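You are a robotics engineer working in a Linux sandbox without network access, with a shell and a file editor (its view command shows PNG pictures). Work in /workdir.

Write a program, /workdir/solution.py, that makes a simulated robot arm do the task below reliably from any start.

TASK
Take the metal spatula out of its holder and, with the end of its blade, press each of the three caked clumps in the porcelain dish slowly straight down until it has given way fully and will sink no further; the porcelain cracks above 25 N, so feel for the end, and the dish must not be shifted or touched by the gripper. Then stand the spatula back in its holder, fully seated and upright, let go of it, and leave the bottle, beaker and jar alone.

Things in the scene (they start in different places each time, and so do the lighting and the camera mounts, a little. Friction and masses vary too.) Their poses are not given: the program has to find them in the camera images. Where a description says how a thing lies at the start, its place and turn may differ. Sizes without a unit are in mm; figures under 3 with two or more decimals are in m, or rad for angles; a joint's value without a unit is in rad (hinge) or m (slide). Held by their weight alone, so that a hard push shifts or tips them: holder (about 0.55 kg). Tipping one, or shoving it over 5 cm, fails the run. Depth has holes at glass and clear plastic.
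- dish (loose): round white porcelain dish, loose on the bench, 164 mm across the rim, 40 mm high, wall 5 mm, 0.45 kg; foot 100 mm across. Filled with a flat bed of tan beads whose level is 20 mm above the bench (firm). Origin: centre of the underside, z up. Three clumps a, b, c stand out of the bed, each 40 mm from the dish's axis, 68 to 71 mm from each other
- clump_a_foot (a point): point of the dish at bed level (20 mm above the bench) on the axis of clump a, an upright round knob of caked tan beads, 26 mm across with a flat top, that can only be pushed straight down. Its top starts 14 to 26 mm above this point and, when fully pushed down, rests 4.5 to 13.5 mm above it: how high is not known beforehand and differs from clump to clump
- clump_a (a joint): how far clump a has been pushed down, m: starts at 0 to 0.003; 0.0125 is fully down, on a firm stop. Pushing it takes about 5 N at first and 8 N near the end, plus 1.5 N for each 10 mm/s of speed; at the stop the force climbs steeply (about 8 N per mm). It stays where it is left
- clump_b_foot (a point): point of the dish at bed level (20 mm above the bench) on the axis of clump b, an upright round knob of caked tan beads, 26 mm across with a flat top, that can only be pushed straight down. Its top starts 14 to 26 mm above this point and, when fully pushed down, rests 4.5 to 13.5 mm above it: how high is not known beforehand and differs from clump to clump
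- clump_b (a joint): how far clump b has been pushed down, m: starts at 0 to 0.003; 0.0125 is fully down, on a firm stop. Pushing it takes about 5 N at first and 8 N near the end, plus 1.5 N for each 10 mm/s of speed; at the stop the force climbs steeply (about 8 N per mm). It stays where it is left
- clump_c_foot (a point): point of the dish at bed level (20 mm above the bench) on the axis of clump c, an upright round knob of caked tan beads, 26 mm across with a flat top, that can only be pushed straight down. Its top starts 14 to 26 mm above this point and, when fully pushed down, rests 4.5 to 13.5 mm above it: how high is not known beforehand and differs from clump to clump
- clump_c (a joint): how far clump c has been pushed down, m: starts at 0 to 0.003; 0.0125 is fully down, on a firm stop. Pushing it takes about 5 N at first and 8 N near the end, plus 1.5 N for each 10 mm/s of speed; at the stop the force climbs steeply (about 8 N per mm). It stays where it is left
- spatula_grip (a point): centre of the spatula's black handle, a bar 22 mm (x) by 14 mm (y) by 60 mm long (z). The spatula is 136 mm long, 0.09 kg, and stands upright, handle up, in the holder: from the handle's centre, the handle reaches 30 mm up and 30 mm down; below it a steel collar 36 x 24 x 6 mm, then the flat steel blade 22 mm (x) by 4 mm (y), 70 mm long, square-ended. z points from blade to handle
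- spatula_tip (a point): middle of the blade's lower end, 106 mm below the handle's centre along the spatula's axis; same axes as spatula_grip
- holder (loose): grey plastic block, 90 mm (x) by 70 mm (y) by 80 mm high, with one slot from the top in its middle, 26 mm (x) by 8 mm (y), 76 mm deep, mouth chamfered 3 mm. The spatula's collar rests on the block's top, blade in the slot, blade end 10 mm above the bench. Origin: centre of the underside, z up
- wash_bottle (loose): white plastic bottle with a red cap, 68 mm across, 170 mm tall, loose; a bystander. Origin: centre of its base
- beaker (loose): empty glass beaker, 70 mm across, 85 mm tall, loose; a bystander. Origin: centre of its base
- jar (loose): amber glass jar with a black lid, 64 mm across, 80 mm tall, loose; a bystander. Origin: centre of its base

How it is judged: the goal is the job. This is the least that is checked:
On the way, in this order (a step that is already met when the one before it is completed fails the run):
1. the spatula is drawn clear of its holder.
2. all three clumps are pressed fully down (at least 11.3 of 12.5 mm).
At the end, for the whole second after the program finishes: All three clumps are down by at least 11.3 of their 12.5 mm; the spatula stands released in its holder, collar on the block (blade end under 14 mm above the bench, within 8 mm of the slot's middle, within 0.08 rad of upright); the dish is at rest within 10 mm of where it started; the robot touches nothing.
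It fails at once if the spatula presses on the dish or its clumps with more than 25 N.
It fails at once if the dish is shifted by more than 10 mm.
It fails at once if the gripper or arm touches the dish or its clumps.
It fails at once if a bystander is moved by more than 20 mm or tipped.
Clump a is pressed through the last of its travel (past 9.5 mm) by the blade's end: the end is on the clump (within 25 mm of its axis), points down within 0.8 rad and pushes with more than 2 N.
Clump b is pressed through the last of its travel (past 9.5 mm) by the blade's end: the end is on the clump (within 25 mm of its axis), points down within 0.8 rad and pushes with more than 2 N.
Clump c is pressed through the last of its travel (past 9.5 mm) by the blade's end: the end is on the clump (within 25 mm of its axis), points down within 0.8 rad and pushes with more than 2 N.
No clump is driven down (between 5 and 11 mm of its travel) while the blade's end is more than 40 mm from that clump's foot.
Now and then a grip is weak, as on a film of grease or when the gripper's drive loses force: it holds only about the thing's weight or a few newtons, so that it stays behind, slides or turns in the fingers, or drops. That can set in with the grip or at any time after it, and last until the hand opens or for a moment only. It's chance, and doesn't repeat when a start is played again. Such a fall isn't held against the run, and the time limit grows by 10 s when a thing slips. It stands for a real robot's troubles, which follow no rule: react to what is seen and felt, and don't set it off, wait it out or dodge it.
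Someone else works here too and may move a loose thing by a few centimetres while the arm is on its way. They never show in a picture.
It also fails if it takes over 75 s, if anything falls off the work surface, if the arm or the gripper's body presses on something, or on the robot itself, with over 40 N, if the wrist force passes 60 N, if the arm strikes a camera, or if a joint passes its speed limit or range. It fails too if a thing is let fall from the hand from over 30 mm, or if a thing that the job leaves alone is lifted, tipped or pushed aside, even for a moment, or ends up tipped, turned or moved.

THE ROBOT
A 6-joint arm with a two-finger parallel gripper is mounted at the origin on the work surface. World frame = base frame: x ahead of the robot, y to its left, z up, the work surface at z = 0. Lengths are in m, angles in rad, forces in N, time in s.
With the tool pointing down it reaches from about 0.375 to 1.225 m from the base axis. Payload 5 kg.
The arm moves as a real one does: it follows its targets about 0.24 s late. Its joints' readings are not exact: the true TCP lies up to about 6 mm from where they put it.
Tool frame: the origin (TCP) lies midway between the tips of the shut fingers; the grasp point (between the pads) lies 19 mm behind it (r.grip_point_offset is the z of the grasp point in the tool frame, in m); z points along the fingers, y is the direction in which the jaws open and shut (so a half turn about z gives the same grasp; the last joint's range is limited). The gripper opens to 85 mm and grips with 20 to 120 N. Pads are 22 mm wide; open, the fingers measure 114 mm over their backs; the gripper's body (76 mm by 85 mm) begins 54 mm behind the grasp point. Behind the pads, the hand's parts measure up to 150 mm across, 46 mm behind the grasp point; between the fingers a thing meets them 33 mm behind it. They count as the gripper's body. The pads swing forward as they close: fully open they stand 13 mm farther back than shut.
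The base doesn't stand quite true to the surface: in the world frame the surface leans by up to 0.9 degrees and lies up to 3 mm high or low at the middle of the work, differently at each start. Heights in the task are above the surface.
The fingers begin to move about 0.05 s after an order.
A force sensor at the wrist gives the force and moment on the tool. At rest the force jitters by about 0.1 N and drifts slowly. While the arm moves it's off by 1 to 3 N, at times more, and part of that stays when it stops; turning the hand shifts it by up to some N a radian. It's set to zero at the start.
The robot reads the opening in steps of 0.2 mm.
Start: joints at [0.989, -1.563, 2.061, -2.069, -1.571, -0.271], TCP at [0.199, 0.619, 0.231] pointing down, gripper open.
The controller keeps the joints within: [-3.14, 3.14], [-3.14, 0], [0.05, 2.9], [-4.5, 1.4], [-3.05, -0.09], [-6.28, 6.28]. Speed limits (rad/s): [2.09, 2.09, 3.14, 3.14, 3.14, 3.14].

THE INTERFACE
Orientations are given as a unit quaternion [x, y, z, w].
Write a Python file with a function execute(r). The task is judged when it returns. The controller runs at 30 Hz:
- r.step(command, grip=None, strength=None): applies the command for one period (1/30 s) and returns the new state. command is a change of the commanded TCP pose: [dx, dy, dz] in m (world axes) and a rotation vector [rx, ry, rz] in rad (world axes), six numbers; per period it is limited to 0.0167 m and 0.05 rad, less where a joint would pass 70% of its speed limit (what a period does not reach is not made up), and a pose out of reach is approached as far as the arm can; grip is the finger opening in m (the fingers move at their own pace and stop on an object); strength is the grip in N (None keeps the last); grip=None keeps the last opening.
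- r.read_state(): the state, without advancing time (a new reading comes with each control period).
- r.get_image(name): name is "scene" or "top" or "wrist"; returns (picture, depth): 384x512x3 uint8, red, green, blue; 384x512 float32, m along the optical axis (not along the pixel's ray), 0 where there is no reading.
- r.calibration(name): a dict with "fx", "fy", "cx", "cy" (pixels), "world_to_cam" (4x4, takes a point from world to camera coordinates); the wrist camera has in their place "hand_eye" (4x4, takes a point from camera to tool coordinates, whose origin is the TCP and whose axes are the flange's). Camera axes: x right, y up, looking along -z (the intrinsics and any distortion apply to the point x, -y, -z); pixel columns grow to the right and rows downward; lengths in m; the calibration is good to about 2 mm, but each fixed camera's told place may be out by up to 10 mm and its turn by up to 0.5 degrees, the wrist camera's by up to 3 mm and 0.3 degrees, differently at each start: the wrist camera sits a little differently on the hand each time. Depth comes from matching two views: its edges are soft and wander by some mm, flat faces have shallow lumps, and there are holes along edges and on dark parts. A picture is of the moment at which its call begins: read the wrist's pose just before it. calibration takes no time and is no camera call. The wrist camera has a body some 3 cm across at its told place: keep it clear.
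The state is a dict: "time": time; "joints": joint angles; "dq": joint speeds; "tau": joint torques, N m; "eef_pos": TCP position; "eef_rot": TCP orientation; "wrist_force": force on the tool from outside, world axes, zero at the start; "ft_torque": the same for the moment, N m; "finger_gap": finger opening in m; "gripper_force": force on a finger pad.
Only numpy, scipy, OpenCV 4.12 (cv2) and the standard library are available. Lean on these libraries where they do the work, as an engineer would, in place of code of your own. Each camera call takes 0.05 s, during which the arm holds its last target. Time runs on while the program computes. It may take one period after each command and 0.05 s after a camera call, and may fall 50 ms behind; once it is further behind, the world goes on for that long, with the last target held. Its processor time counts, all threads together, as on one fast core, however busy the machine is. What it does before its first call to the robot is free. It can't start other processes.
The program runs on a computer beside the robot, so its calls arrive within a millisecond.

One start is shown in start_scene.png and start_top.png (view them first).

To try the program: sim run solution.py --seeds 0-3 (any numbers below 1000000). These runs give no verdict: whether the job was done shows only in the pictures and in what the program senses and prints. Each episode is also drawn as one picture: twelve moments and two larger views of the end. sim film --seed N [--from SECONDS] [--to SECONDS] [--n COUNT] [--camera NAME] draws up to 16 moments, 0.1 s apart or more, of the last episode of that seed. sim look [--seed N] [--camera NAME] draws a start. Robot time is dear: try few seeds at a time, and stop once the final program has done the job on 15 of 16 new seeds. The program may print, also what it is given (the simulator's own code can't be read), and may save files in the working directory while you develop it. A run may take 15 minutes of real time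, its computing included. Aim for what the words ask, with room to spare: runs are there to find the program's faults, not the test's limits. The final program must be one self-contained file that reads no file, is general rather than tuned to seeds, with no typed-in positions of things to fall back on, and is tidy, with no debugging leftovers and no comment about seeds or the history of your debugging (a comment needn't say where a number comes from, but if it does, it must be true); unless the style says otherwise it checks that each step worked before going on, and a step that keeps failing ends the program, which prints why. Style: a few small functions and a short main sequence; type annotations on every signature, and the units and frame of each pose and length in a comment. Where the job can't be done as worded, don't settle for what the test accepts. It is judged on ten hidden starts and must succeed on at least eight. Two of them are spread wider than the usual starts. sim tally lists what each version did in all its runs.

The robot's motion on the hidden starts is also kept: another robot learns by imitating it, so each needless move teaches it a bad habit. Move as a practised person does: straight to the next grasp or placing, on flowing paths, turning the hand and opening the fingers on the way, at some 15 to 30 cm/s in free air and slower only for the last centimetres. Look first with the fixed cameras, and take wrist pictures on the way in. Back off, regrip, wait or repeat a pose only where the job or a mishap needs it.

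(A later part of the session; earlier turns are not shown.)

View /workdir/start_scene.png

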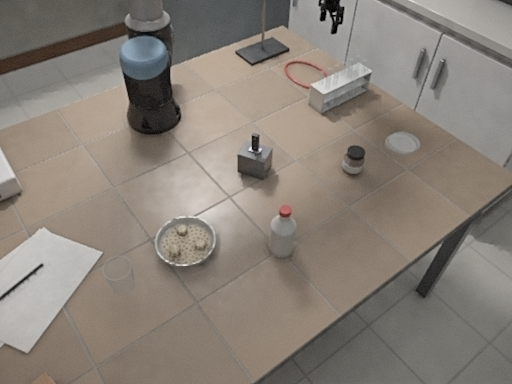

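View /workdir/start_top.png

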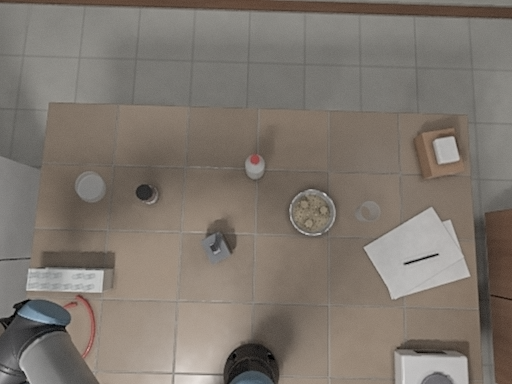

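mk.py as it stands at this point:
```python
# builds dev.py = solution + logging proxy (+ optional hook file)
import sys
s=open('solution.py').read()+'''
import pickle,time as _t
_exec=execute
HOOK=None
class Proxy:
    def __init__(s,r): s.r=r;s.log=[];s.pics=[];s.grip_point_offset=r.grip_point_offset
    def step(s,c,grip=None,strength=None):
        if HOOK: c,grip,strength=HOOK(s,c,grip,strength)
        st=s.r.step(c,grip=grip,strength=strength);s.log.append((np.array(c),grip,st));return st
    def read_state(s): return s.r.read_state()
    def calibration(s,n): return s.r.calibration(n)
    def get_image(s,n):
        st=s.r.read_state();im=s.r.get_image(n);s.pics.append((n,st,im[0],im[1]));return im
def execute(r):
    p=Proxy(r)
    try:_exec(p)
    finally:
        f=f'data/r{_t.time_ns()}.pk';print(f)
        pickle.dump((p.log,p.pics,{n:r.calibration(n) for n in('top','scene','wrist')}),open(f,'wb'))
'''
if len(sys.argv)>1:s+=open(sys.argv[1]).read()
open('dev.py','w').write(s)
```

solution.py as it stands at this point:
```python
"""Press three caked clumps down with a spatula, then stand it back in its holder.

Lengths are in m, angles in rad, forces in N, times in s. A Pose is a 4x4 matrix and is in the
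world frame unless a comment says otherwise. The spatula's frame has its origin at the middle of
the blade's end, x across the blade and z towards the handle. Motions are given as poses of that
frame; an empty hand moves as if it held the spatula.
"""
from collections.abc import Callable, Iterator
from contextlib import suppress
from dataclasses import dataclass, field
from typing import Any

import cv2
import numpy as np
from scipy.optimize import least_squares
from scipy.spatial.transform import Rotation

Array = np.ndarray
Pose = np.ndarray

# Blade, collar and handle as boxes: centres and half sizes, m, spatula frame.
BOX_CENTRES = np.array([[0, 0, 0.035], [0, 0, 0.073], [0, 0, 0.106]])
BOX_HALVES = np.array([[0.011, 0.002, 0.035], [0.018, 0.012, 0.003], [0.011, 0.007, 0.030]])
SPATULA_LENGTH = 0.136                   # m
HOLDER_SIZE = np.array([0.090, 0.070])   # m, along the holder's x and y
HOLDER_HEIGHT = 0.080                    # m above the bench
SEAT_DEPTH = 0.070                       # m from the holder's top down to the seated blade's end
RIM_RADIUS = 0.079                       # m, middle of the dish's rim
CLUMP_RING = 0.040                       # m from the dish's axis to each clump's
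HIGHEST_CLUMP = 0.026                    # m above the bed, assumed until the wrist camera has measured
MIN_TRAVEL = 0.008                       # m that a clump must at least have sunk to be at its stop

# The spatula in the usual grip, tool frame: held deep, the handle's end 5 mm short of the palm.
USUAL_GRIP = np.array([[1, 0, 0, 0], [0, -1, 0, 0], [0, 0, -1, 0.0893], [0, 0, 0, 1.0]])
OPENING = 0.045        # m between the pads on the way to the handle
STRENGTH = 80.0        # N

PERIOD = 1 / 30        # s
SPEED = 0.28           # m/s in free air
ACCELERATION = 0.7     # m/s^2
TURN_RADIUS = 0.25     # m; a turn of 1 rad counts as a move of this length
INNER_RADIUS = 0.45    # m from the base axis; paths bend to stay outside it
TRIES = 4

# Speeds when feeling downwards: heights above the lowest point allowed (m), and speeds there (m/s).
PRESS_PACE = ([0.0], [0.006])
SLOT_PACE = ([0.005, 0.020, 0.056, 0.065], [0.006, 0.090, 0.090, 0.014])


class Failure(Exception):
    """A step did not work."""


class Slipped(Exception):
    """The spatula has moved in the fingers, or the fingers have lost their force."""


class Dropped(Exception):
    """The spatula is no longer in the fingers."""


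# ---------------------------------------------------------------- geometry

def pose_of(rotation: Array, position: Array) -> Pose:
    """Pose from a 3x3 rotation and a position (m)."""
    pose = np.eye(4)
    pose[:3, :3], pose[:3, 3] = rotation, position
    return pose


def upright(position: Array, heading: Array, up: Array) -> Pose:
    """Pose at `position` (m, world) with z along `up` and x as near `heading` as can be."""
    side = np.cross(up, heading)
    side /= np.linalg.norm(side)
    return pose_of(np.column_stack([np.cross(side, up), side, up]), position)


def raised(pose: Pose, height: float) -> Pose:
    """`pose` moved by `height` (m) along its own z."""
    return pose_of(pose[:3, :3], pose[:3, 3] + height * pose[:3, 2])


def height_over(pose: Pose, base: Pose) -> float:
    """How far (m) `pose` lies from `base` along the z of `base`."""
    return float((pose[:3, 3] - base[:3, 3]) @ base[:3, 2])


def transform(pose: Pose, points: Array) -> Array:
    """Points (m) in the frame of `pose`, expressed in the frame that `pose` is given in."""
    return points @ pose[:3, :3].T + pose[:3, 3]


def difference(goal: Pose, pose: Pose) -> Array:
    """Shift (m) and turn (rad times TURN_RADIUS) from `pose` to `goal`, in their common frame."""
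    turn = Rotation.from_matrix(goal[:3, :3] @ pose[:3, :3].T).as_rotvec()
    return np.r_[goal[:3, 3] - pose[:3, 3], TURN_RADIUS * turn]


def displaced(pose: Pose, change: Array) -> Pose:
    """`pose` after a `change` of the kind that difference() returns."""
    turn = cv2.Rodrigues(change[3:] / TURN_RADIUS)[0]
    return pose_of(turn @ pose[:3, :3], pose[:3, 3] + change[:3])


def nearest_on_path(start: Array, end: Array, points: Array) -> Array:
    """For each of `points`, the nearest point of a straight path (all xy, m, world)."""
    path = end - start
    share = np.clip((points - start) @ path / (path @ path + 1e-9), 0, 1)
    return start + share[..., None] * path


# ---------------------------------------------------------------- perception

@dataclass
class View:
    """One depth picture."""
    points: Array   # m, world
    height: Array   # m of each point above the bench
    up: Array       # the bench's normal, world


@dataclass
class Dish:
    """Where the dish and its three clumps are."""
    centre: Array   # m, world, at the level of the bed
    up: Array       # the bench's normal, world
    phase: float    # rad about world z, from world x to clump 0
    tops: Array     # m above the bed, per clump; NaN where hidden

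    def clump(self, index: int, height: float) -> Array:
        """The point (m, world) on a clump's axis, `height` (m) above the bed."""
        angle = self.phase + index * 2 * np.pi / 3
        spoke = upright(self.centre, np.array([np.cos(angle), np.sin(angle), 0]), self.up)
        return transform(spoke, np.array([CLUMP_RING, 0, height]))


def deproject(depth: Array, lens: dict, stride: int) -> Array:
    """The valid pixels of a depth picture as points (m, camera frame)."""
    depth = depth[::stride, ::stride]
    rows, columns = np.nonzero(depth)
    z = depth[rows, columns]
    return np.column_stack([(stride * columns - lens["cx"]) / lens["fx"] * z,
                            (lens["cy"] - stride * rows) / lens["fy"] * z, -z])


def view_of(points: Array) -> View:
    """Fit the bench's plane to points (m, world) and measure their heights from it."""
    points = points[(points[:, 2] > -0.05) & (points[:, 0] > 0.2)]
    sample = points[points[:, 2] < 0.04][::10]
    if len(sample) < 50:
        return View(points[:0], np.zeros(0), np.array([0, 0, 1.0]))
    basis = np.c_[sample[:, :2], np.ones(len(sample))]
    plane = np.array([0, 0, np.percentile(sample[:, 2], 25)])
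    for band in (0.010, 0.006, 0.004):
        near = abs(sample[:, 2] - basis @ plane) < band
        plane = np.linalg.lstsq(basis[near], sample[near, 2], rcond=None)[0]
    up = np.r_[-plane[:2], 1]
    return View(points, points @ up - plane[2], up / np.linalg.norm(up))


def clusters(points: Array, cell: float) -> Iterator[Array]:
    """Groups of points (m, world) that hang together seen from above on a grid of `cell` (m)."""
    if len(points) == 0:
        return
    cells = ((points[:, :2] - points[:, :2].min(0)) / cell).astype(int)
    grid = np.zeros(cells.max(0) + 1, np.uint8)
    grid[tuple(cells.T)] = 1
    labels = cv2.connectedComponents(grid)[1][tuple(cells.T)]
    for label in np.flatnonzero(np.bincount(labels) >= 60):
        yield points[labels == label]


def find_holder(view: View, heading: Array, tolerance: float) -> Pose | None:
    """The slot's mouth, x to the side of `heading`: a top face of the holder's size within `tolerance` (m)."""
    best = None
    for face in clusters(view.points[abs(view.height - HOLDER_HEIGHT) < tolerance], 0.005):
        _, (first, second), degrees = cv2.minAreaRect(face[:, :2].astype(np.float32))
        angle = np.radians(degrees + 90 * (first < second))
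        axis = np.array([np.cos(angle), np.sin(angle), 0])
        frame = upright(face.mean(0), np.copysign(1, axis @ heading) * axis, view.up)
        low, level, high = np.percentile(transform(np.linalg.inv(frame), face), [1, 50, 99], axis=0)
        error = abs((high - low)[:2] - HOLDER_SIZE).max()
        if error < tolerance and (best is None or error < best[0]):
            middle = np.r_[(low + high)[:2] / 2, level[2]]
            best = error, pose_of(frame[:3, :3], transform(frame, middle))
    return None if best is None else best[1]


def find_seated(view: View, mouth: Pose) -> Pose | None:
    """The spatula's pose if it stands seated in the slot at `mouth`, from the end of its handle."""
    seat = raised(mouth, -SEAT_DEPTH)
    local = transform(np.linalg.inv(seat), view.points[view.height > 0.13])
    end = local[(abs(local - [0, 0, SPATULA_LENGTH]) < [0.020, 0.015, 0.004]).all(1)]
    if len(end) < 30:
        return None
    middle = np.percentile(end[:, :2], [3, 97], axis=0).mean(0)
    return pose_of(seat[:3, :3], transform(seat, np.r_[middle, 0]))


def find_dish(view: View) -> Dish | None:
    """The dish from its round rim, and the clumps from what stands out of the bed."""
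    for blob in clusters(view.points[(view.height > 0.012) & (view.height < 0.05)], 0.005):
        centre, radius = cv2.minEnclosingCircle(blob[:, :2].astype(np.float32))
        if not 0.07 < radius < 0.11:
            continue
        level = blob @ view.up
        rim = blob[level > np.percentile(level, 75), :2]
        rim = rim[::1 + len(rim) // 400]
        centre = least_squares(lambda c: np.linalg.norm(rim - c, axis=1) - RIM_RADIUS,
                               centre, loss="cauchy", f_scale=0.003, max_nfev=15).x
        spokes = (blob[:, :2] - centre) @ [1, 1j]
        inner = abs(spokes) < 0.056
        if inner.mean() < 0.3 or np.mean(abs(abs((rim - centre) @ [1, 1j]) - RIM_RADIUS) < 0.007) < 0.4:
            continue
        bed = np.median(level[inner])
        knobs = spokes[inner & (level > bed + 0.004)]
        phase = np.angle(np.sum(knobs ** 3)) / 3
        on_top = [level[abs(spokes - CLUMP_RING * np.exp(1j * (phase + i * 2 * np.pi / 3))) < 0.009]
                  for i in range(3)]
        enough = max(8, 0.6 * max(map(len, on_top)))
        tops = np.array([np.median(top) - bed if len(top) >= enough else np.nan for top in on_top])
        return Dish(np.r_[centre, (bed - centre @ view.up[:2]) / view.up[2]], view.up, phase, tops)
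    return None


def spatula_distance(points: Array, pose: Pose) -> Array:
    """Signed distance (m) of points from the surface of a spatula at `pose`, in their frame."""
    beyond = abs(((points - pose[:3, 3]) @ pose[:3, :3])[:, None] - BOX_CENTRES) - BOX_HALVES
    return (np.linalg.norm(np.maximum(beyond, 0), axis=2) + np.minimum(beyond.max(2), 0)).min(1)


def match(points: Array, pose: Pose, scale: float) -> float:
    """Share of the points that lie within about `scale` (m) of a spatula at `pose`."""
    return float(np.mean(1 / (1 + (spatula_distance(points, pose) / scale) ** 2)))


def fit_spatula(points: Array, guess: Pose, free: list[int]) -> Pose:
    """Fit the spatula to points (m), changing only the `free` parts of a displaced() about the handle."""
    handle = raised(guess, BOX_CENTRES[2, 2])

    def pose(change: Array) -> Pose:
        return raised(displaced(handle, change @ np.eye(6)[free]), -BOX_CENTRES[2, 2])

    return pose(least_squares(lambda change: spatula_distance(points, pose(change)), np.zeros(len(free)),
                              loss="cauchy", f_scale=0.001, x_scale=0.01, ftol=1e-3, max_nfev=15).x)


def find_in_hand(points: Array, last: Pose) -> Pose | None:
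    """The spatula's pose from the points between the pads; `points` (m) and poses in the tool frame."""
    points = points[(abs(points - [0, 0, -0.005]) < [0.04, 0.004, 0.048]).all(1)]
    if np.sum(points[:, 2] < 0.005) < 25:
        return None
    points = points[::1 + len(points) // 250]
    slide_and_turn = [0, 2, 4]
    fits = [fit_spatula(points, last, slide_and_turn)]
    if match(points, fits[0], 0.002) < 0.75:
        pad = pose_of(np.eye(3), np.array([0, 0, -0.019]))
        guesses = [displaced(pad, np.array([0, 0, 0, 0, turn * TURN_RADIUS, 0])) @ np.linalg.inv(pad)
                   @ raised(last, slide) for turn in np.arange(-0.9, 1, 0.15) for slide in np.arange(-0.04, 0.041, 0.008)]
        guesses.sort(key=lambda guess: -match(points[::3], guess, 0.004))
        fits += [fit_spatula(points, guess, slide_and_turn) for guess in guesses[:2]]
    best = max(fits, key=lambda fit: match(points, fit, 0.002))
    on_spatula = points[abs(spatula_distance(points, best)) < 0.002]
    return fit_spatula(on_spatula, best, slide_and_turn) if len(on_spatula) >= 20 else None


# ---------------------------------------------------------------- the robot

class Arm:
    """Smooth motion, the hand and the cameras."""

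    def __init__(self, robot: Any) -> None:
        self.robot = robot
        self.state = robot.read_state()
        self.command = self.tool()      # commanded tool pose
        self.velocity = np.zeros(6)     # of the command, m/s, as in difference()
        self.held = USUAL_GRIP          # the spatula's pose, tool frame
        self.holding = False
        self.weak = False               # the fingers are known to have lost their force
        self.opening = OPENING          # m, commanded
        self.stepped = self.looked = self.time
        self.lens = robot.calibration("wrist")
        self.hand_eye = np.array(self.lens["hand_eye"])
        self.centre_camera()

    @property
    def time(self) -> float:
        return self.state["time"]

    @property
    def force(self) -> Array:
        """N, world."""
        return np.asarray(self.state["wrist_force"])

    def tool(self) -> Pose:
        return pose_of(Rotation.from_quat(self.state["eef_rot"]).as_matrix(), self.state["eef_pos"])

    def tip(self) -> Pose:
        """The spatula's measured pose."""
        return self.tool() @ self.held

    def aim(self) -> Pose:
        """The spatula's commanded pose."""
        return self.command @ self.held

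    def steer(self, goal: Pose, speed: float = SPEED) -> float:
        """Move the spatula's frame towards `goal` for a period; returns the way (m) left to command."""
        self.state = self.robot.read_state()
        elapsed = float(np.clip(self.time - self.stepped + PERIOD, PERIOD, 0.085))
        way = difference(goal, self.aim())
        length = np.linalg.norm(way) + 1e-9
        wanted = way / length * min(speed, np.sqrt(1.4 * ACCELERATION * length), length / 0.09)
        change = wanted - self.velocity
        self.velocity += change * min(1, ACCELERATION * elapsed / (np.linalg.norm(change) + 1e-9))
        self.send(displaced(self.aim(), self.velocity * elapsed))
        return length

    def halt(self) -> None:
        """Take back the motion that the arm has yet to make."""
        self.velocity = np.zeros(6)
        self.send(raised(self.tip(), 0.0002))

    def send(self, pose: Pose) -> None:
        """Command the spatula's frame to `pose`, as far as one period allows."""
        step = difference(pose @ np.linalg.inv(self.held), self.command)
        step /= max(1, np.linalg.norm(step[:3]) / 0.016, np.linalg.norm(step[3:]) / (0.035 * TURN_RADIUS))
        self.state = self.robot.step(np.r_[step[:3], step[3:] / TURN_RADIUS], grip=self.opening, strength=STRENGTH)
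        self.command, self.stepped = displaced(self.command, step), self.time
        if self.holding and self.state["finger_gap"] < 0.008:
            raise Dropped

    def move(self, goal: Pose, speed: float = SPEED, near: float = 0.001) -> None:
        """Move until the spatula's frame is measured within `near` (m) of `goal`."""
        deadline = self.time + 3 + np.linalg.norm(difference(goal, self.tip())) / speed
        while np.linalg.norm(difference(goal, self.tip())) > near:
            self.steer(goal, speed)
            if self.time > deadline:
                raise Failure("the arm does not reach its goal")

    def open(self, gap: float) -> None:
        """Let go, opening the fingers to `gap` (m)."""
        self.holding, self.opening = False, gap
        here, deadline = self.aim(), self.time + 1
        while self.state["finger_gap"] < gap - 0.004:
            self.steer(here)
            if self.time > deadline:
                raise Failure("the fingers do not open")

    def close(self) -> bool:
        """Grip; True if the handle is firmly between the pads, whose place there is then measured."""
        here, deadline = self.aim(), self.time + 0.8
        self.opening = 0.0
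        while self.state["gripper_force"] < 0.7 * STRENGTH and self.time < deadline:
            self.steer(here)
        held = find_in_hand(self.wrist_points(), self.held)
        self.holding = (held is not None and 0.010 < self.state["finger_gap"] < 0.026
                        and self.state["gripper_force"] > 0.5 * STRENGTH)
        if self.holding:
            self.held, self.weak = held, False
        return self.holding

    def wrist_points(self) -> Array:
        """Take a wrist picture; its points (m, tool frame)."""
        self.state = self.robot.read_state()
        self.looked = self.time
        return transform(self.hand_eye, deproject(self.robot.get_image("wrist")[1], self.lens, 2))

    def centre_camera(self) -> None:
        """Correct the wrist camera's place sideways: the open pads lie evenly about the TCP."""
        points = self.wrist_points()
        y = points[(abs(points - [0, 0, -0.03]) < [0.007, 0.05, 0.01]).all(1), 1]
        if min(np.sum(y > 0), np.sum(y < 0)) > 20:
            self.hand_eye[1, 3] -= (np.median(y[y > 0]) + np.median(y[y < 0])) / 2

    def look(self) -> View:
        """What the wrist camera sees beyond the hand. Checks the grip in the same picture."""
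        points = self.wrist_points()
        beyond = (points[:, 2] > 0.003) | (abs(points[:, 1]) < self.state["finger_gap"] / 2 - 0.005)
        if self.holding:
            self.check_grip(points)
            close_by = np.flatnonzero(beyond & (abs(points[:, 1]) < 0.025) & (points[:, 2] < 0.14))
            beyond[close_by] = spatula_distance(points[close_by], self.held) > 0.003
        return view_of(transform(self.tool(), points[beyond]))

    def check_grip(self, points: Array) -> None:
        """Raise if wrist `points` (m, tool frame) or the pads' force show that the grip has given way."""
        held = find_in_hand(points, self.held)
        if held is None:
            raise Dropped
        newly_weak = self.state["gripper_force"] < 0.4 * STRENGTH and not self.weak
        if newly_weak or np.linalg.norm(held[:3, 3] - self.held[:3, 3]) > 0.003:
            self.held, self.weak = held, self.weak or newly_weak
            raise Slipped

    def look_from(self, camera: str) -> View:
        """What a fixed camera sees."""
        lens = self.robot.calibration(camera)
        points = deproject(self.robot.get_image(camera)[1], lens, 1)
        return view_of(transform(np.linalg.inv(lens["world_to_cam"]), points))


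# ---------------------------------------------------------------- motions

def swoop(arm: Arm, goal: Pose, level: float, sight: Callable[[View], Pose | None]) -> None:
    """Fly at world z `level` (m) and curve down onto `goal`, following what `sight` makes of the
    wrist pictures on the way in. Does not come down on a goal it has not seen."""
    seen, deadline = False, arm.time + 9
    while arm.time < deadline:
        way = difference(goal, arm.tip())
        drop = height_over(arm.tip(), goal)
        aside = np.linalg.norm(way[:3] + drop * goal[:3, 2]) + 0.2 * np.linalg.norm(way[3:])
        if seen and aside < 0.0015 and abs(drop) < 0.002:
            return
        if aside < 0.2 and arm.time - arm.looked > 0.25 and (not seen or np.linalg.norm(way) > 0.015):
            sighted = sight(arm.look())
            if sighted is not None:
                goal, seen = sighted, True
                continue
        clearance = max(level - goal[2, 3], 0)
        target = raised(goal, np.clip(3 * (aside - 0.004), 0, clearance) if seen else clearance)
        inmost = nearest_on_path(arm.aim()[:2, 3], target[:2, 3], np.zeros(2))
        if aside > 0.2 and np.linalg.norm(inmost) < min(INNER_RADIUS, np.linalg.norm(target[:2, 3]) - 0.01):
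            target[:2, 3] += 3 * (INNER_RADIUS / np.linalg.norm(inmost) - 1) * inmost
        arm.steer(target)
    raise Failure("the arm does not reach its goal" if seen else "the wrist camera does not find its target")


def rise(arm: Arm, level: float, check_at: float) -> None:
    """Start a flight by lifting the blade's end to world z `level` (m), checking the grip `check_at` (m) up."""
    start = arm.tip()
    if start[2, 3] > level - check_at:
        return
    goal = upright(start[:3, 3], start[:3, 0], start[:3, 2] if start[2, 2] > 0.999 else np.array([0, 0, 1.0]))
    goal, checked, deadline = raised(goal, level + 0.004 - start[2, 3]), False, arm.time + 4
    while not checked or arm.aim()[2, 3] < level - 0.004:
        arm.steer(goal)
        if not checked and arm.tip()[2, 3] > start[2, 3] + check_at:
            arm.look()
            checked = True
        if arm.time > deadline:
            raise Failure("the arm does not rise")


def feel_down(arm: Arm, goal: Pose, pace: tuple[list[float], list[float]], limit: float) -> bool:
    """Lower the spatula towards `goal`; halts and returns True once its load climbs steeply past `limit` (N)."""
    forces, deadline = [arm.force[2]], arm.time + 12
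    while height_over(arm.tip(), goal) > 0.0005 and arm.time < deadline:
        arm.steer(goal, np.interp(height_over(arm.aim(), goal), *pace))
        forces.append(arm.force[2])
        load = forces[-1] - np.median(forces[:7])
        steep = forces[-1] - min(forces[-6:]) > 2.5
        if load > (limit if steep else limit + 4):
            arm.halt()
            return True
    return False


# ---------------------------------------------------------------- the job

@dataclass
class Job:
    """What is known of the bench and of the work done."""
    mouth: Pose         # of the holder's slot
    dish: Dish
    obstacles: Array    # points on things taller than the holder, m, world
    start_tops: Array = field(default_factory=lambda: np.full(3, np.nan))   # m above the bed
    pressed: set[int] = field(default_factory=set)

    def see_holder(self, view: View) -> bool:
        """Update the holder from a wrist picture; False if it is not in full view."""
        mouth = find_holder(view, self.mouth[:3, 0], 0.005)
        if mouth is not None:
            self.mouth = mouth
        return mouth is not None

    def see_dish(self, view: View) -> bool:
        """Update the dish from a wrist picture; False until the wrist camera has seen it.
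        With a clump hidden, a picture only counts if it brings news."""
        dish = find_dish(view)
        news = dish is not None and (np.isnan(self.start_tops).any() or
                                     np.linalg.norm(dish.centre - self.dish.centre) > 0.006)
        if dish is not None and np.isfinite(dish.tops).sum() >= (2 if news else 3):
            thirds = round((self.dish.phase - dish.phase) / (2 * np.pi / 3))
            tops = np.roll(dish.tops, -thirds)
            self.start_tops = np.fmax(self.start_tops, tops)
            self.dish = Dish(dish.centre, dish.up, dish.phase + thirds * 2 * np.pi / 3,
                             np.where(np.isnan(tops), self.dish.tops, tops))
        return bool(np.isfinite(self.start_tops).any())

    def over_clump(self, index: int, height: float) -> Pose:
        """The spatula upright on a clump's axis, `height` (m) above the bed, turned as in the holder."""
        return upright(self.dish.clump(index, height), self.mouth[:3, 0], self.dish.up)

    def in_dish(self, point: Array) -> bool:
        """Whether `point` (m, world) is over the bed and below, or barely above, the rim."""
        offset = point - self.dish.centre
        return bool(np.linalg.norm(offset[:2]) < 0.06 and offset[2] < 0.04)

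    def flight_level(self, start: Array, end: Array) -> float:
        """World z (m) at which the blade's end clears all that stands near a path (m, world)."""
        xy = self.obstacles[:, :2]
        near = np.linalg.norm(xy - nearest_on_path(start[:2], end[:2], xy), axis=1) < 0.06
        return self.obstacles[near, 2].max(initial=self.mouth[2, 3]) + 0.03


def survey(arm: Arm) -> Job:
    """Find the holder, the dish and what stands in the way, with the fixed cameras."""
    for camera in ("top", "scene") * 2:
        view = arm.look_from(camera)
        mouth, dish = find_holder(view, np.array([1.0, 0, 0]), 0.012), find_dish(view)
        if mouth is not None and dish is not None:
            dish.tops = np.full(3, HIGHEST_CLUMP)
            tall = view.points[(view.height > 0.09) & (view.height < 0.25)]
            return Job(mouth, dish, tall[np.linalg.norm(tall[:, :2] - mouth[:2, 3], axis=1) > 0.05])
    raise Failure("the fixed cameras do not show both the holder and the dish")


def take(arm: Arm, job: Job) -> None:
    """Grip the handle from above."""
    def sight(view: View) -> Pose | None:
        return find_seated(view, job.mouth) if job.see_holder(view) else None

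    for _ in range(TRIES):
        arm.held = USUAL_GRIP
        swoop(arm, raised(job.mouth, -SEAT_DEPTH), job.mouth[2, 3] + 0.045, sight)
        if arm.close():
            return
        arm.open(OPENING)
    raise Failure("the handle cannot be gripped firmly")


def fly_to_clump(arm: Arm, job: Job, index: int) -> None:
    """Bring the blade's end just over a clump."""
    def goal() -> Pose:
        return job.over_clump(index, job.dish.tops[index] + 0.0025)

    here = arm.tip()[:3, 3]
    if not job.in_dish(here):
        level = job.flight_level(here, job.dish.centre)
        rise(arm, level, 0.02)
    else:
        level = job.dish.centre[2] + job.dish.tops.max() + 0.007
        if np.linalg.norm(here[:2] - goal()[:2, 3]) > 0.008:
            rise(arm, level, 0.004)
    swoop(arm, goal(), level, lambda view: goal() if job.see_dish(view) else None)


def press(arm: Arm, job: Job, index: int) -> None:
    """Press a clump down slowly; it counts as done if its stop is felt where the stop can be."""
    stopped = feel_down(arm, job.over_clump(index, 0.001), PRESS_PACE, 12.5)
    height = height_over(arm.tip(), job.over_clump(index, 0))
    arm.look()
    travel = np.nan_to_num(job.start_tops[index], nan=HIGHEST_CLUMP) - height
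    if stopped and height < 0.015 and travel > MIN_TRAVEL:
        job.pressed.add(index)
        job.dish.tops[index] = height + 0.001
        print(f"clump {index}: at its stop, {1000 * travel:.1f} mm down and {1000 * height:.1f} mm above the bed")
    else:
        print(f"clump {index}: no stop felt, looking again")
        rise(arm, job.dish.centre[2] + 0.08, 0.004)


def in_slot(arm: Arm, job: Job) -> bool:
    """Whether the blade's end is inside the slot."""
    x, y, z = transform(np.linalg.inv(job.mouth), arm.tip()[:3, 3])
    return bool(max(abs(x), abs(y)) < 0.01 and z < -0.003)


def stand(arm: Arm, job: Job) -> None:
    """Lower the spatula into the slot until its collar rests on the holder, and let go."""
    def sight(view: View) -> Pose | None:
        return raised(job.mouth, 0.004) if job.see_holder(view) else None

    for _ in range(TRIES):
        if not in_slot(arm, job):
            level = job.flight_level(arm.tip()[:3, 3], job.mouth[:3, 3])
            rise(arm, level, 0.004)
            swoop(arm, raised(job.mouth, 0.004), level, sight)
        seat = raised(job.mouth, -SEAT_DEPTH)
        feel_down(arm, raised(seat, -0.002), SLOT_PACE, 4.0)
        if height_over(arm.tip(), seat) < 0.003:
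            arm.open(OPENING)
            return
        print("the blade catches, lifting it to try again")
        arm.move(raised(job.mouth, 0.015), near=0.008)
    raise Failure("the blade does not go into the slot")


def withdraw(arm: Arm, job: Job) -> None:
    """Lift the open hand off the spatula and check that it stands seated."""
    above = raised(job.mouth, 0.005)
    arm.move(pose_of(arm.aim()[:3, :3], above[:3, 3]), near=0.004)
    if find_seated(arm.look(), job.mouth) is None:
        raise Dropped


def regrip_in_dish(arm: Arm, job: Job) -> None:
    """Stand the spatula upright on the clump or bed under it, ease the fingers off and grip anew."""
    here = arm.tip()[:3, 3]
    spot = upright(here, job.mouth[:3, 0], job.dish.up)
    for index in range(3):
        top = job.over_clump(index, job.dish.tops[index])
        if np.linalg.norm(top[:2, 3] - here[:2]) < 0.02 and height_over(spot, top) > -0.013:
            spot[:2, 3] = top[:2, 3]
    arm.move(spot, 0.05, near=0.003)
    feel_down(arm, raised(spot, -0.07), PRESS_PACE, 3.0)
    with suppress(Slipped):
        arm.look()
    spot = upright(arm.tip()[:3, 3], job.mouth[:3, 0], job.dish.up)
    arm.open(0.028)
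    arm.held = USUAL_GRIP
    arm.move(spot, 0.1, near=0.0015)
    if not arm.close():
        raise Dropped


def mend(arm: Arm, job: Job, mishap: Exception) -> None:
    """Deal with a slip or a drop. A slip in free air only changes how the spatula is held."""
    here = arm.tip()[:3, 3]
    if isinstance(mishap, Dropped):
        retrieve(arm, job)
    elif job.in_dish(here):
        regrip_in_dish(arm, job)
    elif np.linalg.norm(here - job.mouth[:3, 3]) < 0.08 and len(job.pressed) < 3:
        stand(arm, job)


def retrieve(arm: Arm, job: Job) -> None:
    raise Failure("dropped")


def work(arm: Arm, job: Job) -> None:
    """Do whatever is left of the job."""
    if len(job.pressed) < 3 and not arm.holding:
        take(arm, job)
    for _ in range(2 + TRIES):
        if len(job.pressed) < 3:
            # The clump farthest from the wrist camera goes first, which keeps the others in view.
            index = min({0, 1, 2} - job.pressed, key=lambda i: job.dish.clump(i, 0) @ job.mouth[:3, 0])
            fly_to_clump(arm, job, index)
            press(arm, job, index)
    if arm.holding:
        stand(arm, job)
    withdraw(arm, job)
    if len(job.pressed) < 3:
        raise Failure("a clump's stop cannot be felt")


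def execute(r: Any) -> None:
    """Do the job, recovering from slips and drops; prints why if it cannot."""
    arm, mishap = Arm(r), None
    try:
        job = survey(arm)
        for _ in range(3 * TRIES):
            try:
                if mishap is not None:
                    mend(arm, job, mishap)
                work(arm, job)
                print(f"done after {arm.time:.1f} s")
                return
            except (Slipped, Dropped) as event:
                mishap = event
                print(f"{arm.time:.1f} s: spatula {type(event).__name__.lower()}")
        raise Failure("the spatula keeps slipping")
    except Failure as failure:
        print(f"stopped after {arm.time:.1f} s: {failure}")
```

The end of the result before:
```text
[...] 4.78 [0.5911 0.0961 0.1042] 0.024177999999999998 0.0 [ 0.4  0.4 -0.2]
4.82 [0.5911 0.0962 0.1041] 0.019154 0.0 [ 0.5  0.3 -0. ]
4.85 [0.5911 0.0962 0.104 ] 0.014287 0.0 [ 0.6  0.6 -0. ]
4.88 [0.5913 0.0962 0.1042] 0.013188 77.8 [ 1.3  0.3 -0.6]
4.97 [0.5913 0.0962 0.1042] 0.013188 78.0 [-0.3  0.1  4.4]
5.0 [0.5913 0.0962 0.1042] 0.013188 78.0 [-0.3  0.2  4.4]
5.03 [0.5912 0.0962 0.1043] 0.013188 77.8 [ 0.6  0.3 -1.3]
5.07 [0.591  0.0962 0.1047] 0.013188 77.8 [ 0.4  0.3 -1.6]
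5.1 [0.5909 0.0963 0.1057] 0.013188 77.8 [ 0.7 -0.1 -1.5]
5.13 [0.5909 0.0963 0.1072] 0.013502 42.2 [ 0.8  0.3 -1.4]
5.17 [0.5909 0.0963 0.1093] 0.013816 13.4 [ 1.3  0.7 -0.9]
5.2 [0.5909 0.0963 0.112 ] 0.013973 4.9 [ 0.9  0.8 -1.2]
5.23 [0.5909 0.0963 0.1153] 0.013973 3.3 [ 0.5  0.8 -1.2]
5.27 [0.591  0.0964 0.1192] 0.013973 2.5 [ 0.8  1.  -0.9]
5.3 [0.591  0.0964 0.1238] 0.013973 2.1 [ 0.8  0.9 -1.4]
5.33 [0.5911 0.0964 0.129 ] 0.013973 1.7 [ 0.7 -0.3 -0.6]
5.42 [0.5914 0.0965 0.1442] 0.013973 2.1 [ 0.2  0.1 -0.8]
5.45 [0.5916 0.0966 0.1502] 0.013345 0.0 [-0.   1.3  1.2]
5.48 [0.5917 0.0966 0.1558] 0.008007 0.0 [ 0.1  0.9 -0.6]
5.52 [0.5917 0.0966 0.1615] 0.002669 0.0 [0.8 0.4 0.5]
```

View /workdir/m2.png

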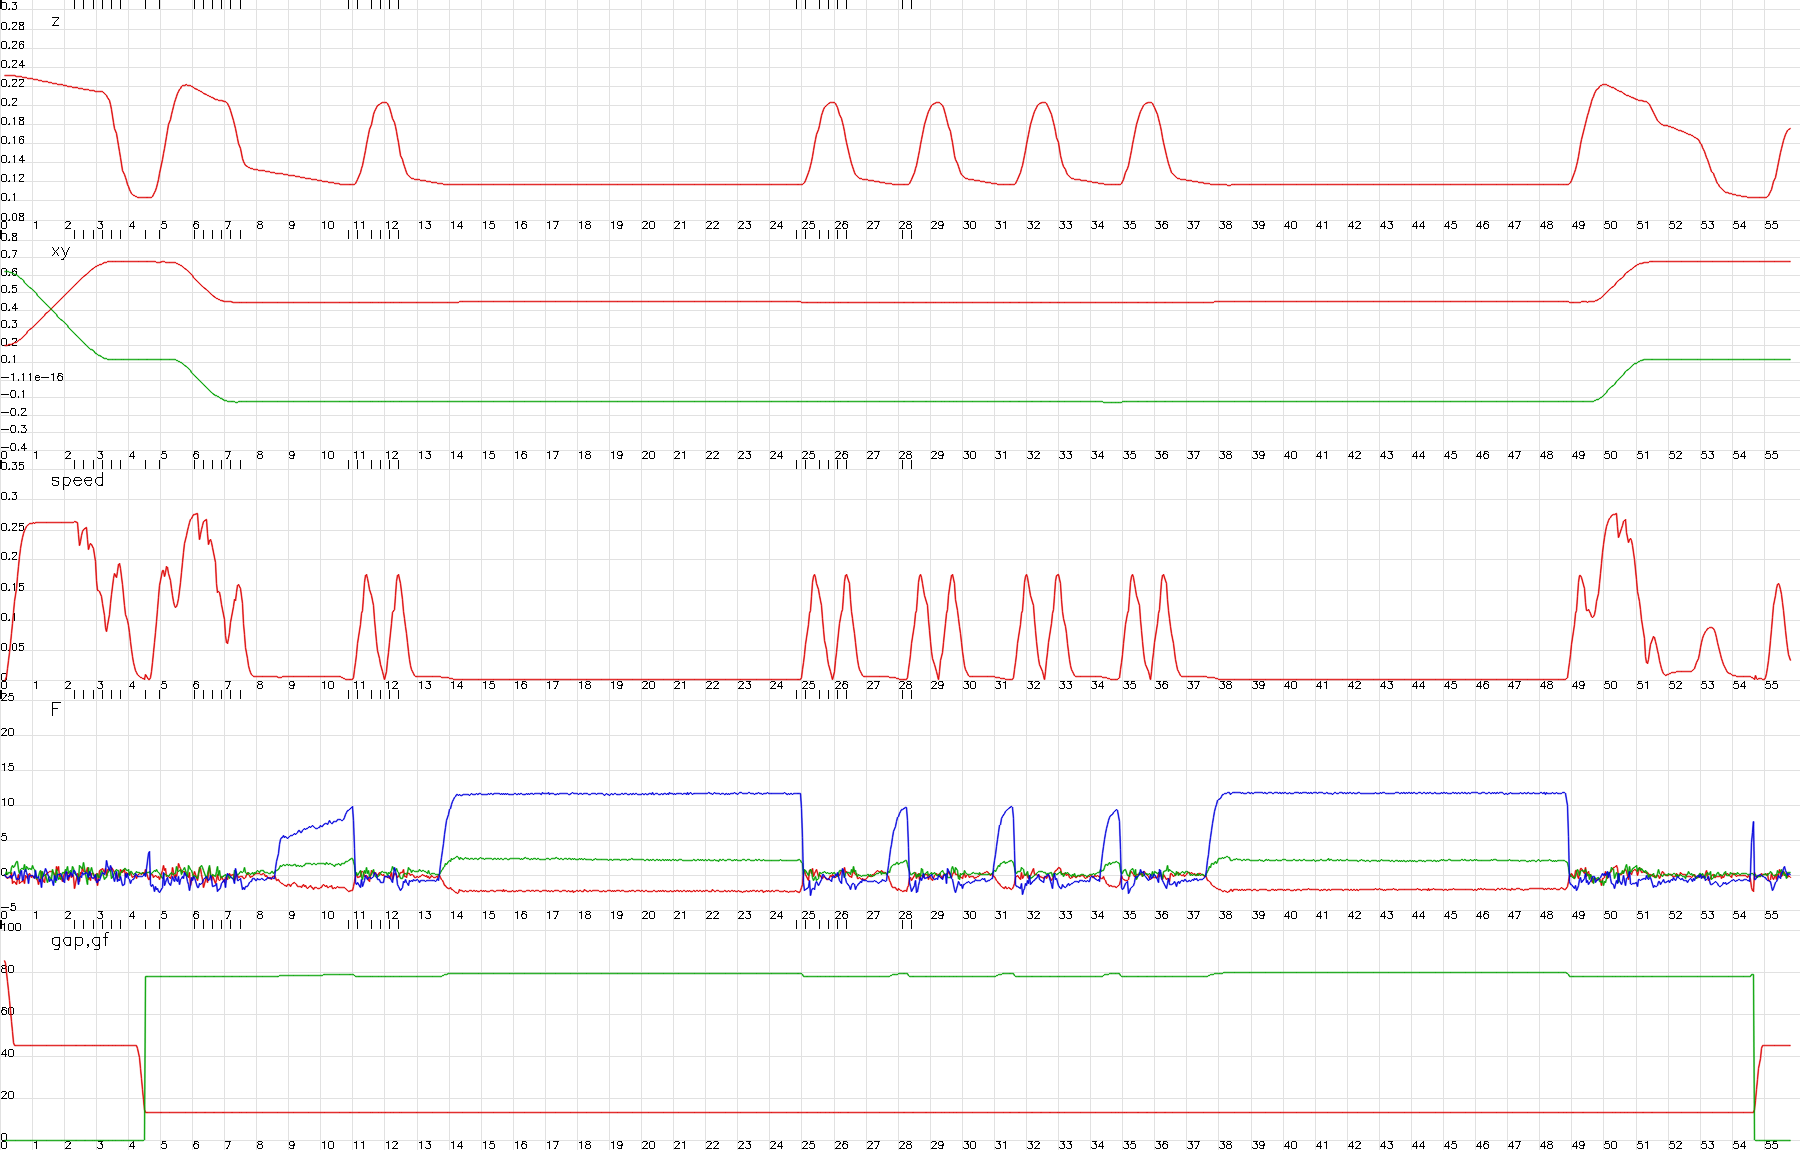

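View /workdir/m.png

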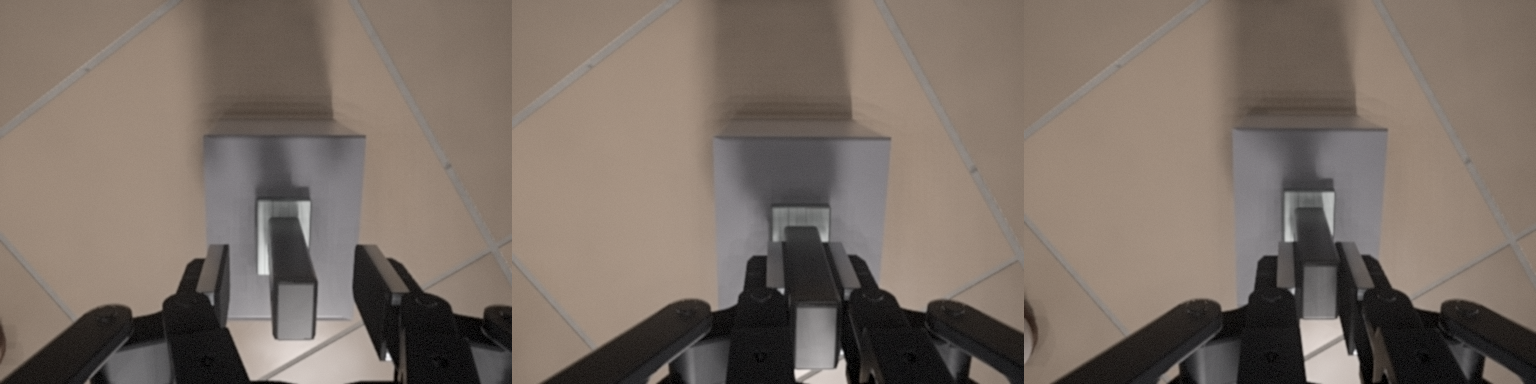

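```bash
cd /workdir; rm data/r1799218586971650341.pk; python3 - <<'E'
s=open('solution.py').read()
def rep(a,b):
    global s
    assert s.count(a)==1,(s.count(a),a)
    s=s.replace(a,b)
def between(a,b,new):
    global s
    i=s.index(a);j=s.index(b,i);s=s[:i]+new+s[j:]
rep("from typing import Any","from itertools import product\nfrom typing import Any")
rep("STRENGTH = 80.0        # N\n",'''STRENGTH = 80.0        # N
PICKUP_OPENING = 0.038  # m between the pads on the way to a fallen spatula
# Room that fingers, knuckles, body and wrist with camera need: lowest x, highest x, half width in y
# and foremost z, m, tool frame.
HAND_ROOM = [(-0.013, 0.013, 0.036, 0.002), (-0.022, 0.022, 0.062, -0.038),
             (-0.045, 0.045, 0.080, -0.060), (-0.065, 0.100, 0.080, -0.115)]
''')
rep('''# ---------------------------------------------------------------- the robot
''','''def find_fallen(view: View, mouth: Pose, dish: Dish) -> Pose | None:
    """The pose of a spatula that lies on the bench, the dish or the holder."""
    xy = view.points[:, :2]
    ground = np.interp(np.linalg.norm(xy - dish.centre[:2], axis=1),     # m above the bench
                       [0.054, 0.074, 0.087, 0.092], [0.025, 0.044, 0.044, 0.005])
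    for index in range(3):
        ground[np.linalg.norm(xy - dish.clump(index, 0)[:2], axis=1) < 0.018] = 0.024 + dish.tops[index]
    on_holder = (abs(transform(np.linalg.inv(mouth), view.points)[:, :2]) < HOLDER_SIZE / 2 + 0.006).all(1)
    ground[on_holder] = HOLDER_HEIGHT + 0.005
    best, best_score = None, 0.0
    for blob in clusters(view.points[(view.height > ground) & (view.height < 0.16)], 0.005):
        points = blob[::1 + len(blob) // 250]
        middle = points.mean(0)
        axis = np.linalg.svd(points - middle, full_matrices=False)[2][0]
        if not 0.05 < np.ptp(points @ axis) < 0.16 or np.ptp(points @ np.cross(axis, view.up)) > 0.06:
            continue
        for z, heading in product((axis, -axis), (view.up, np.cross(axis, view.up))):
            end = middle + z * np.percentile((points - middle) @ z, 99) - 0.005 * view.up
            fit = fit_spatula(points, upright(end - SPATULA_LENGTH * z, heading, z), list(range(6)))
            share = match(points, fit, 0.002)
            if share > 0.65 and share * len(blob) > best_score:
                best, best_score = fit, share * len(blob)
    return best


def hand_fits(tool: Pose, points: Array) -> bool:
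    """Whether the hand at `tool` is clear of points (m, world) and of what lies under them."""
    near = points[np.linalg.norm(points[:, :2] - tool[:2, 3], axis=1) < 0.3]
    solid = np.vstack([near[near[:, 2] > drop - 0.02] - [0, 0, drop] for drop in np.arange(0, 0.15, 0.025)])
    x, y, z = transform(np.linalg.inv(tool), solid).T
    inside = [(x > low) & (x < high) & (abs(y) < half) & (z < front) for low, high, half, front in HAND_ROOM]
    return np.any(inside, axis=0).sum() < 8


def plan_pickup(lying: Pose, points: Array) -> Pose:
    """How to hold a spatula `lying` among points (m, world): its pose in the tool frame. The fingers
    come as nearly along the handle as there is room for, so that it can be stood upright afterwards."""
    points = points[spatula_distance(points, lying) > 0.008]
    upper = int(abs(lying[2, 1]) > abs(lying[2, 0]))
    top, axis = np.copysign(1, lying[2, upper]) * np.eye(3)[upper], np.eye(3)[2]
    for slant, depth, along in product(np.radians([0, 25, 45, 55, 65]), (0.012, 0.005, 0.001, -0.003), (0.106, 0.122)):
        z = -np.cos(slant) * axis - np.sin(slant) * top
        hand = upright(along * axis + depth * z, np.cos(slant) * top - np.sin(slant) * axis, z)   # spatula frame
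        tool = lying @ hand
        wrist = raised(tool, -0.3)[:2, 3]
        if tool[2, 2] < -0.57 and np.linalg.norm(wrist) > 0.33 and hand_fits(tool, points):
            return np.linalg.inv(hand)
    raise Failure("there is no room to pick the fallen spatula up")


# ---------------------------------------------------------------- the robot
''')
rep('''        if self.holding and self.state["finger_gap"] < 0.008:
            raise Dropped
''','''        if self.holding and self.state["finger_gap"] < 0.008:
            raise Dropped
        if self.holding and not self.weak and self.state["gripper_force"] < 0.5 * STRENGTH:
            self.weak = True
            raise Slipped
''')
rep('''        self.command, self.stepped = displaced(self.command, step), self.time
''','''        self.command, self.stepped = displaced(self.command, step), self.time
        at_rest = np.linalg.norm(step) < 1e-5 and abs(self.state["dq"]).max() < 0.005
        if at_rest and np.linalg.norm(difference(self.command, self.tool())) > 0.003:
            self.command = self.tool()    # the controller has cut earlier steps short
''')
between('''        newly_weak =''','''    def look_from''','''        if np.linalg.norm(held[:3, 3] - self.held[:3, 3]) > 0.003:
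            self.held = held
            raise Slipped

''')
rep("(m, tool frame) or the pads' force show that the grip has given way","(m, tool frame) show that the spatula has moved in the fingers or gone")
rep('''        beyond = (points[:, 2] > 0.003) | (abs(points[:, 1]) < self.state["finger_gap"] / 2 - 0.005)
''','''        between = (abs(points[:, 1]) < self.state["finger_gap"] / 2 - 0.005) & (points[:, 2] > -0.05)
        beyond = between | (points[:, 2] > 0.003)
''')
rep("np.flatnonzero(beyond & (abs(points[:, 1]) < 0.025) & (points[:, 2] < 0.14))","np.flatnonzero(beyond & (abs(points[:, 1]) < 0.025))")
between("def rise(","def feel_down",'''def rise(arm: Arm, level: float, check_at: float) -> None:
    """Start a flight: lift the blade's end to world z `level` (m), checking the grip `check_at` (m) up.
    A spatula that leans is turned upright on the way."""
    start = arm.tip()
    if start[2, 3] > level - check_at:
        return
    lean = Rotation.align_vectors([0, 0, 1], start[:3, 2])[0]
    goal = pose_of(lean.as_matrix() @ start[:3, :3], start[:3, 3]) if lean.magnitude() > 0.05 else start
    goal, checked, deadline = raised(goal, level + 0.004 - start[2, 3]), False, arm.time + 5
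    while not checked or arm.aim()[2, 3] < level - 0.004:
        arm.steer(goal)
        if not checked and arm.tip()[2, 3] > start[2, 3] + check_at:
            arm.look()
            checked = True
        if arm.time > deadline:
            raise Failure("the arm does not rise")


''')
rep("while height_over(arm.tip(), goal) > 0.0005 and arm.time < deadline:","while height_over(arm.tip(), goal) > 0.0005 and arm.time < deadline:")
between("def feel_down","# ---------------------------------------------------------------- the job",'''def feel_down(arm: Arm, goal: Pose, pace: tuple[list[float], list[float]], limit: float) -> bool:
    """Lower the spatula towards `goal`; halts and returns True once its load climbs steeply past `limit` (N)."""
    forces, deadline = [arm.force[2]], np.inf
    while arm.time < deadline:
        if arm.steer(goal, np.interp(height_over(arm.aim(), goal), *pace)) < 0.0005:
            deadline = min(deadline, arm.time + 0.3)    # the arm lags behind its command
        forces.append(arm.force[2])
        load = forces[-1] - np.median(forces[:7])
        steep = forces[-1] - min(forces[-6:]) > 2.5
        if load > (limit if steep else limit + 4):
            arm.halt()
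            return True
    return False


''')
between("def press(","def in_slot",'''def press(arm: Arm, job: Job, index: int) -> None:
    """Press a clump down slowly; it counts as done if its stop is felt where the stop can be."""
    stopped = feel_down(arm, job.over_clump(index, -0.004), PRESS_PACE, STOP_LOAD)
    height = height_over(arm.tip(), job.over_clump(index, 0))
    travel = np.nan_to_num(job.start_tops[index], nan=HIGHEST_CLUMP) - height
    if stopped:
        job.dish.tops[index] = height + 0.002    # the arm and the stop give under the load
    arm.look()
    if stopped and -0.001 < height < 0.015 and travel > MIN_TRAVEL:
        job.pressed.add(index)
        print(f"clump {index}: stop felt {1000 * travel:.1f} mm down, {1000 * height:.1f} mm above the bed")
    else:
        print(f"clump {index}: no stop felt, looking again")
        rise(arm, job.dish.centre[2] + 0.08, 0.004)


''')
rep("TRIES = 4\n","STOP_LOAD = 12.5       # N; above what moves a clump, half of what cracks the dish\nTRIES = 4\n")
between("def stand(","def work(",'''def stand(arm: Arm, job: Job) -> None:
    """Lower the spatula into the slot until its collar rests on the holder, and let go."""
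    slanted = arm.held[2, 2] > -0.95

    def cost(turn: Pose) -> float:
        seat = raised(job.mouth @ turn, -SEAT_DEPTH)
        blocked = slanted and not in_slot(arm, job) and not hand_fits(seat @ np.linalg.inv(arm.held), job.obstacles)
        return 10 * blocked + np.linalg.norm(difference(seat, arm.tip())[3:])

    turn = min((np.eye(4), np.diag([-1.0, -1, 1, 1])), key=cost)
    for _ in range(TRIES):
        if not in_slot(arm, job):
            level = job.flight_level(arm.tip()[:3, 3], job.mouth[:3, 3])
            goal = raised(job.mouth @ turn, 0.004)
            if slanted:    # from straight above the slot, the camera would not see the whole holder
                tool = goal @ np.linalg.inv(arm.held)
                goal[:2, 3] += 0.09 * tool[:2, 1] - 0.12 * tool[:2, 2]
            rise(arm, level, 0.004)
            swoop(arm, goal, level, lambda view: raised(job.mouth @ turn, 0.004) if job.see_holder(view) else None)
        seat = raised(job.mouth @ turn, -SEAT_DEPTH)
        feel_down(arm, raised(seat, -0.003), SLOT_PACE, 4.0)
        if height_over(arm.tip(), seat) < 0.003:
            arm.open(OPENING)
            return
        print("the blade catches, lifting it to try again")
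        arm.move(raised(job.mouth @ turn, 0.015), near=0.008)
    raise Failure("the blade does not go into the slot")


def withdraw(arm: Arm, job: Job) -> None:
    """Lift the open hand off the spatula and check that it stands seated."""
    arm.move(pose_of(arm.aim()[:3, :3], raised(job.mouth, 0.005)[:3, 3]), near=0.004)
    if find_seated(arm.look(), job.mouth) is None:
        raise Dropped


# ---------------------------------------------------------------- mishaps

def regrip_in_dish(arm: Arm, job: Job) -> None:
    """Stand the spatula upright on the clump or bed under it, ease the fingers off and grip anew."""
    arm.move(arm.aim(), near=0.002)
    with suppress(Slipped):
        arm.look()
    spot = upright(arm.tip()[:3, 3], job.mouth[:3, 0], job.dish.up)
    height, ground, under = height_over(spot, job.over_clump(0, 0)), 0.0, None    # m above the bed
    for index, top in enumerate(job.dish.tops):
        aside = np.linalg.norm(job.dish.clump(index, 0)[:2] - spot[:2, 3])
        if aside < 0.008 or (aside < 0.025 and height > top - 0.002):
            spot, ground, under = job.over_clump(index, height), top, index
    arm.move(spot, 0.05, near=0.003)
    feel_down(arm, raised(spot, min(ground - height, 0) - 0.003), PRESS_PACE, 3.0)
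    with suppress(Slipped):
        arm.look()
    spot = upright(arm.tip()[:3, 3], job.mouth[:3, 0], job.dish.up)
    if under is not None:
        job.dish.tops[under] = height_over(spot, job.over_clump(under, 0))
    arm.open(0.028)
    arm.held = USUAL_GRIP
    arm.move(spot, 0.1, near=0.0015)
    if not arm.close():
        raise Dropped


def search(arm: Arm, job: Job) -> tuple[Pose, View] | None:
    """Look for the lost spatula: its pose and the picture that shows it, or None if it is in its holder."""
    lost_at = arm.tip()[:3, 3]
    arm.open(OPENING)
    arm.held = USUAL_GRIP
    stations = [(0, 0, 0.13), (0.11, 0, 0.16), (-0.08, 0, 0.16), (0, 0.2, 0.16), (0, -0.2, 0.16)]   # m
    if np.linalg.norm(lost_at[:2] - job.mouth[:2, 3]) < 0.02:
        stations.insert(0, (0, 0, 0.01))
    base = pose_of(job.mouth[:3, :3], np.r_[lost_at[:2], job.mouth[2, 3]])
    clear = arm.aim()
    clear[2, 3] = max(clear[2, 3], job.mouth[2, 3] + 0.01)
    arm.move(clear, near=0.03)
    for station in stations:
        arm.move(base @ pose_of(np.eye(3), np.array(station)), near=0.008)
        view = arm.look()
        job.see_holder(view)
        if find_seated(view, job.mouth) is not None:
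            return None
        centre = (find_dish(view) or job.dish).centre
        lying = find_fallen(view, job.mouth, replace(job.dish, centre=centre))
        if lying is not None:
            return lying, view
    raise Failure("the fallen spatula cannot be found")


def pick_up(arm: Arm, job: Job, lying: Pose, view: View) -> None:
    """Pick the spatula up by its handle from where it is `lying`, and lift it clear."""
    def backed(distance: float, height: float) -> Pose:
        """`lying`, moved back along the fingers and up (m)."""
        along = (lying @ np.linalg.inv(arm.held))[:3, 2]
        return pose_of(lying[:3, :3], lying[:3, 3] - distance * along + [0, 0, height])

    arm.held, arm.opening = plan_pickup(lying, np.vstack([view.points, job.obstacles])), PICKUP_OPENING
    arm.move(backed(0.04, 0.16), near=0.04)
    arm.move(backed(0.04, 0), near=0.005)
    closer = arm.look()
    points = closer.points[closer.height > 0.005]
    points = points[spatula_distance(points, lying) < 0.006]
    if len(points) < 100:
        raise Dropped
    lying = fit_spatula(points[::1 + len(points) // 400], lying, list(range(6)))
    arm.move(backed(0.01, 0), 0.08, near=0.005)
    arm.move(lying, 0.03)
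    if not arm.close():
        raise Dropped
    lying = arm.tip()
    with suppress(Slipped):
        arm.move(backed(0.03, 0), 0.1, near=0.02)
    arm.move(backed(0.03, 0.09), near=0.04)


def mend(arm: Arm, job: Job, mishap: Exception) -> None:
    """Deal with a slip or a drop. After a slip in free air the job goes on, with the spatula as it is now held."""
    here = arm.tip()[:3, 3]
    if isinstance(mishap, Dropped):
        found = search(arm, job)
        if found is not None:
            pick_up(arm, job, *found)
    elif job.in_dish(here) and arm.tip()[2, 2] > 0.7:
        arm.halt()
        regrip_in_dish(arm, job)
    elif in_slot(arm, job):
        arm.halt()
        stand(arm, job)
    if arm.holding and arm.held[2, 2] > -0.95 or arm.holding and abs(arm.held[1, 1]) < 0.7:
        stand(arm, job)
        arm.move(raised(arm.aim(), 0.09), near=0.03)


''')
rep("import dataclass, field","import dataclass, field, replace")
open('solution.py','w').write(s)
s=open('mk.py').read().replace("im[0],im[1]))","im[0],im[1].astype('f4')) if 0 else (n,st,cv2.imencode('.jpg',im[0])[1],(im[1]*1e4).clip(0,65535).astype('u2')))").replace("s.pics.append((n,st,im[0],im[1].astype('f4')) if 0 else ","s.pics.append(")
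open('mk.py','w').write(s)
E
cat > h_drop.py <<'E'

# test only: make the fingers let go at a chosen moment
import os
MODE,T0=open('/workdir/mode.txt').read().split();T0=float(T0)
def HOOK(p,c,grip,strength):
    if not p.log: return c,grip,strength
    st=p.log[-1][2]
    if not hasattr(p,'tg') and st['gripper_force']>50:p.tg=st['time']
    if hasattr(p,'tg') and not hasattr(p,'over') and st['time']>p.tg+T0:
        if grip>0.02 or (MODE=='drop' and st['time']>p.tg+T0+.45) or (MODE=='blip' and st['time']>p.tg+T0+.08): p.over=1
        else: return c,0.0146,strength
    return c,grip,strength
E
echo "drop 1.5" > mode.txt; python3 mk.py h_drop.py; sim run dev.py --seeds 14,11
```

```text
seed 14: ran (9.25 s, 0.13 s of it while the program computed)
  peaks (forces smoothed over 0.04 s; joint_speed as a share of its limit): {'wrist_N': 4.69, 'joint_speed': 0.24}
  printed:
    6.2 s: spatula slipped
    6.3 s: spatula dropped
    stopped after 7.8 s: there is no room to pick the fallen spatula up
    data/r1799218936904599231.pk
seed 11: ran (20.12 s, 0.07 s of it while the program computed)
  peaks (forces smoothed over 0.04 s; joint_speed as a share of its limit): {'wrist_N': 4.18, 'joint_speed': 0.47}
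  printed:
    6.9 s: spatula slipped
    7.0 s: spatula slipped
    7.3 s: spatula dropped
    15.0 s: spatula dropped
    stopped after 18.7 s: there is no room to pick the fallen spatula up
    data/r1799218977897836317.pk
seed 11 drawn, picture: /workdir/pics/film_18_11.png
seed 14 drawn, picture: /workdir/pics/film_18_14.png
2 run
```

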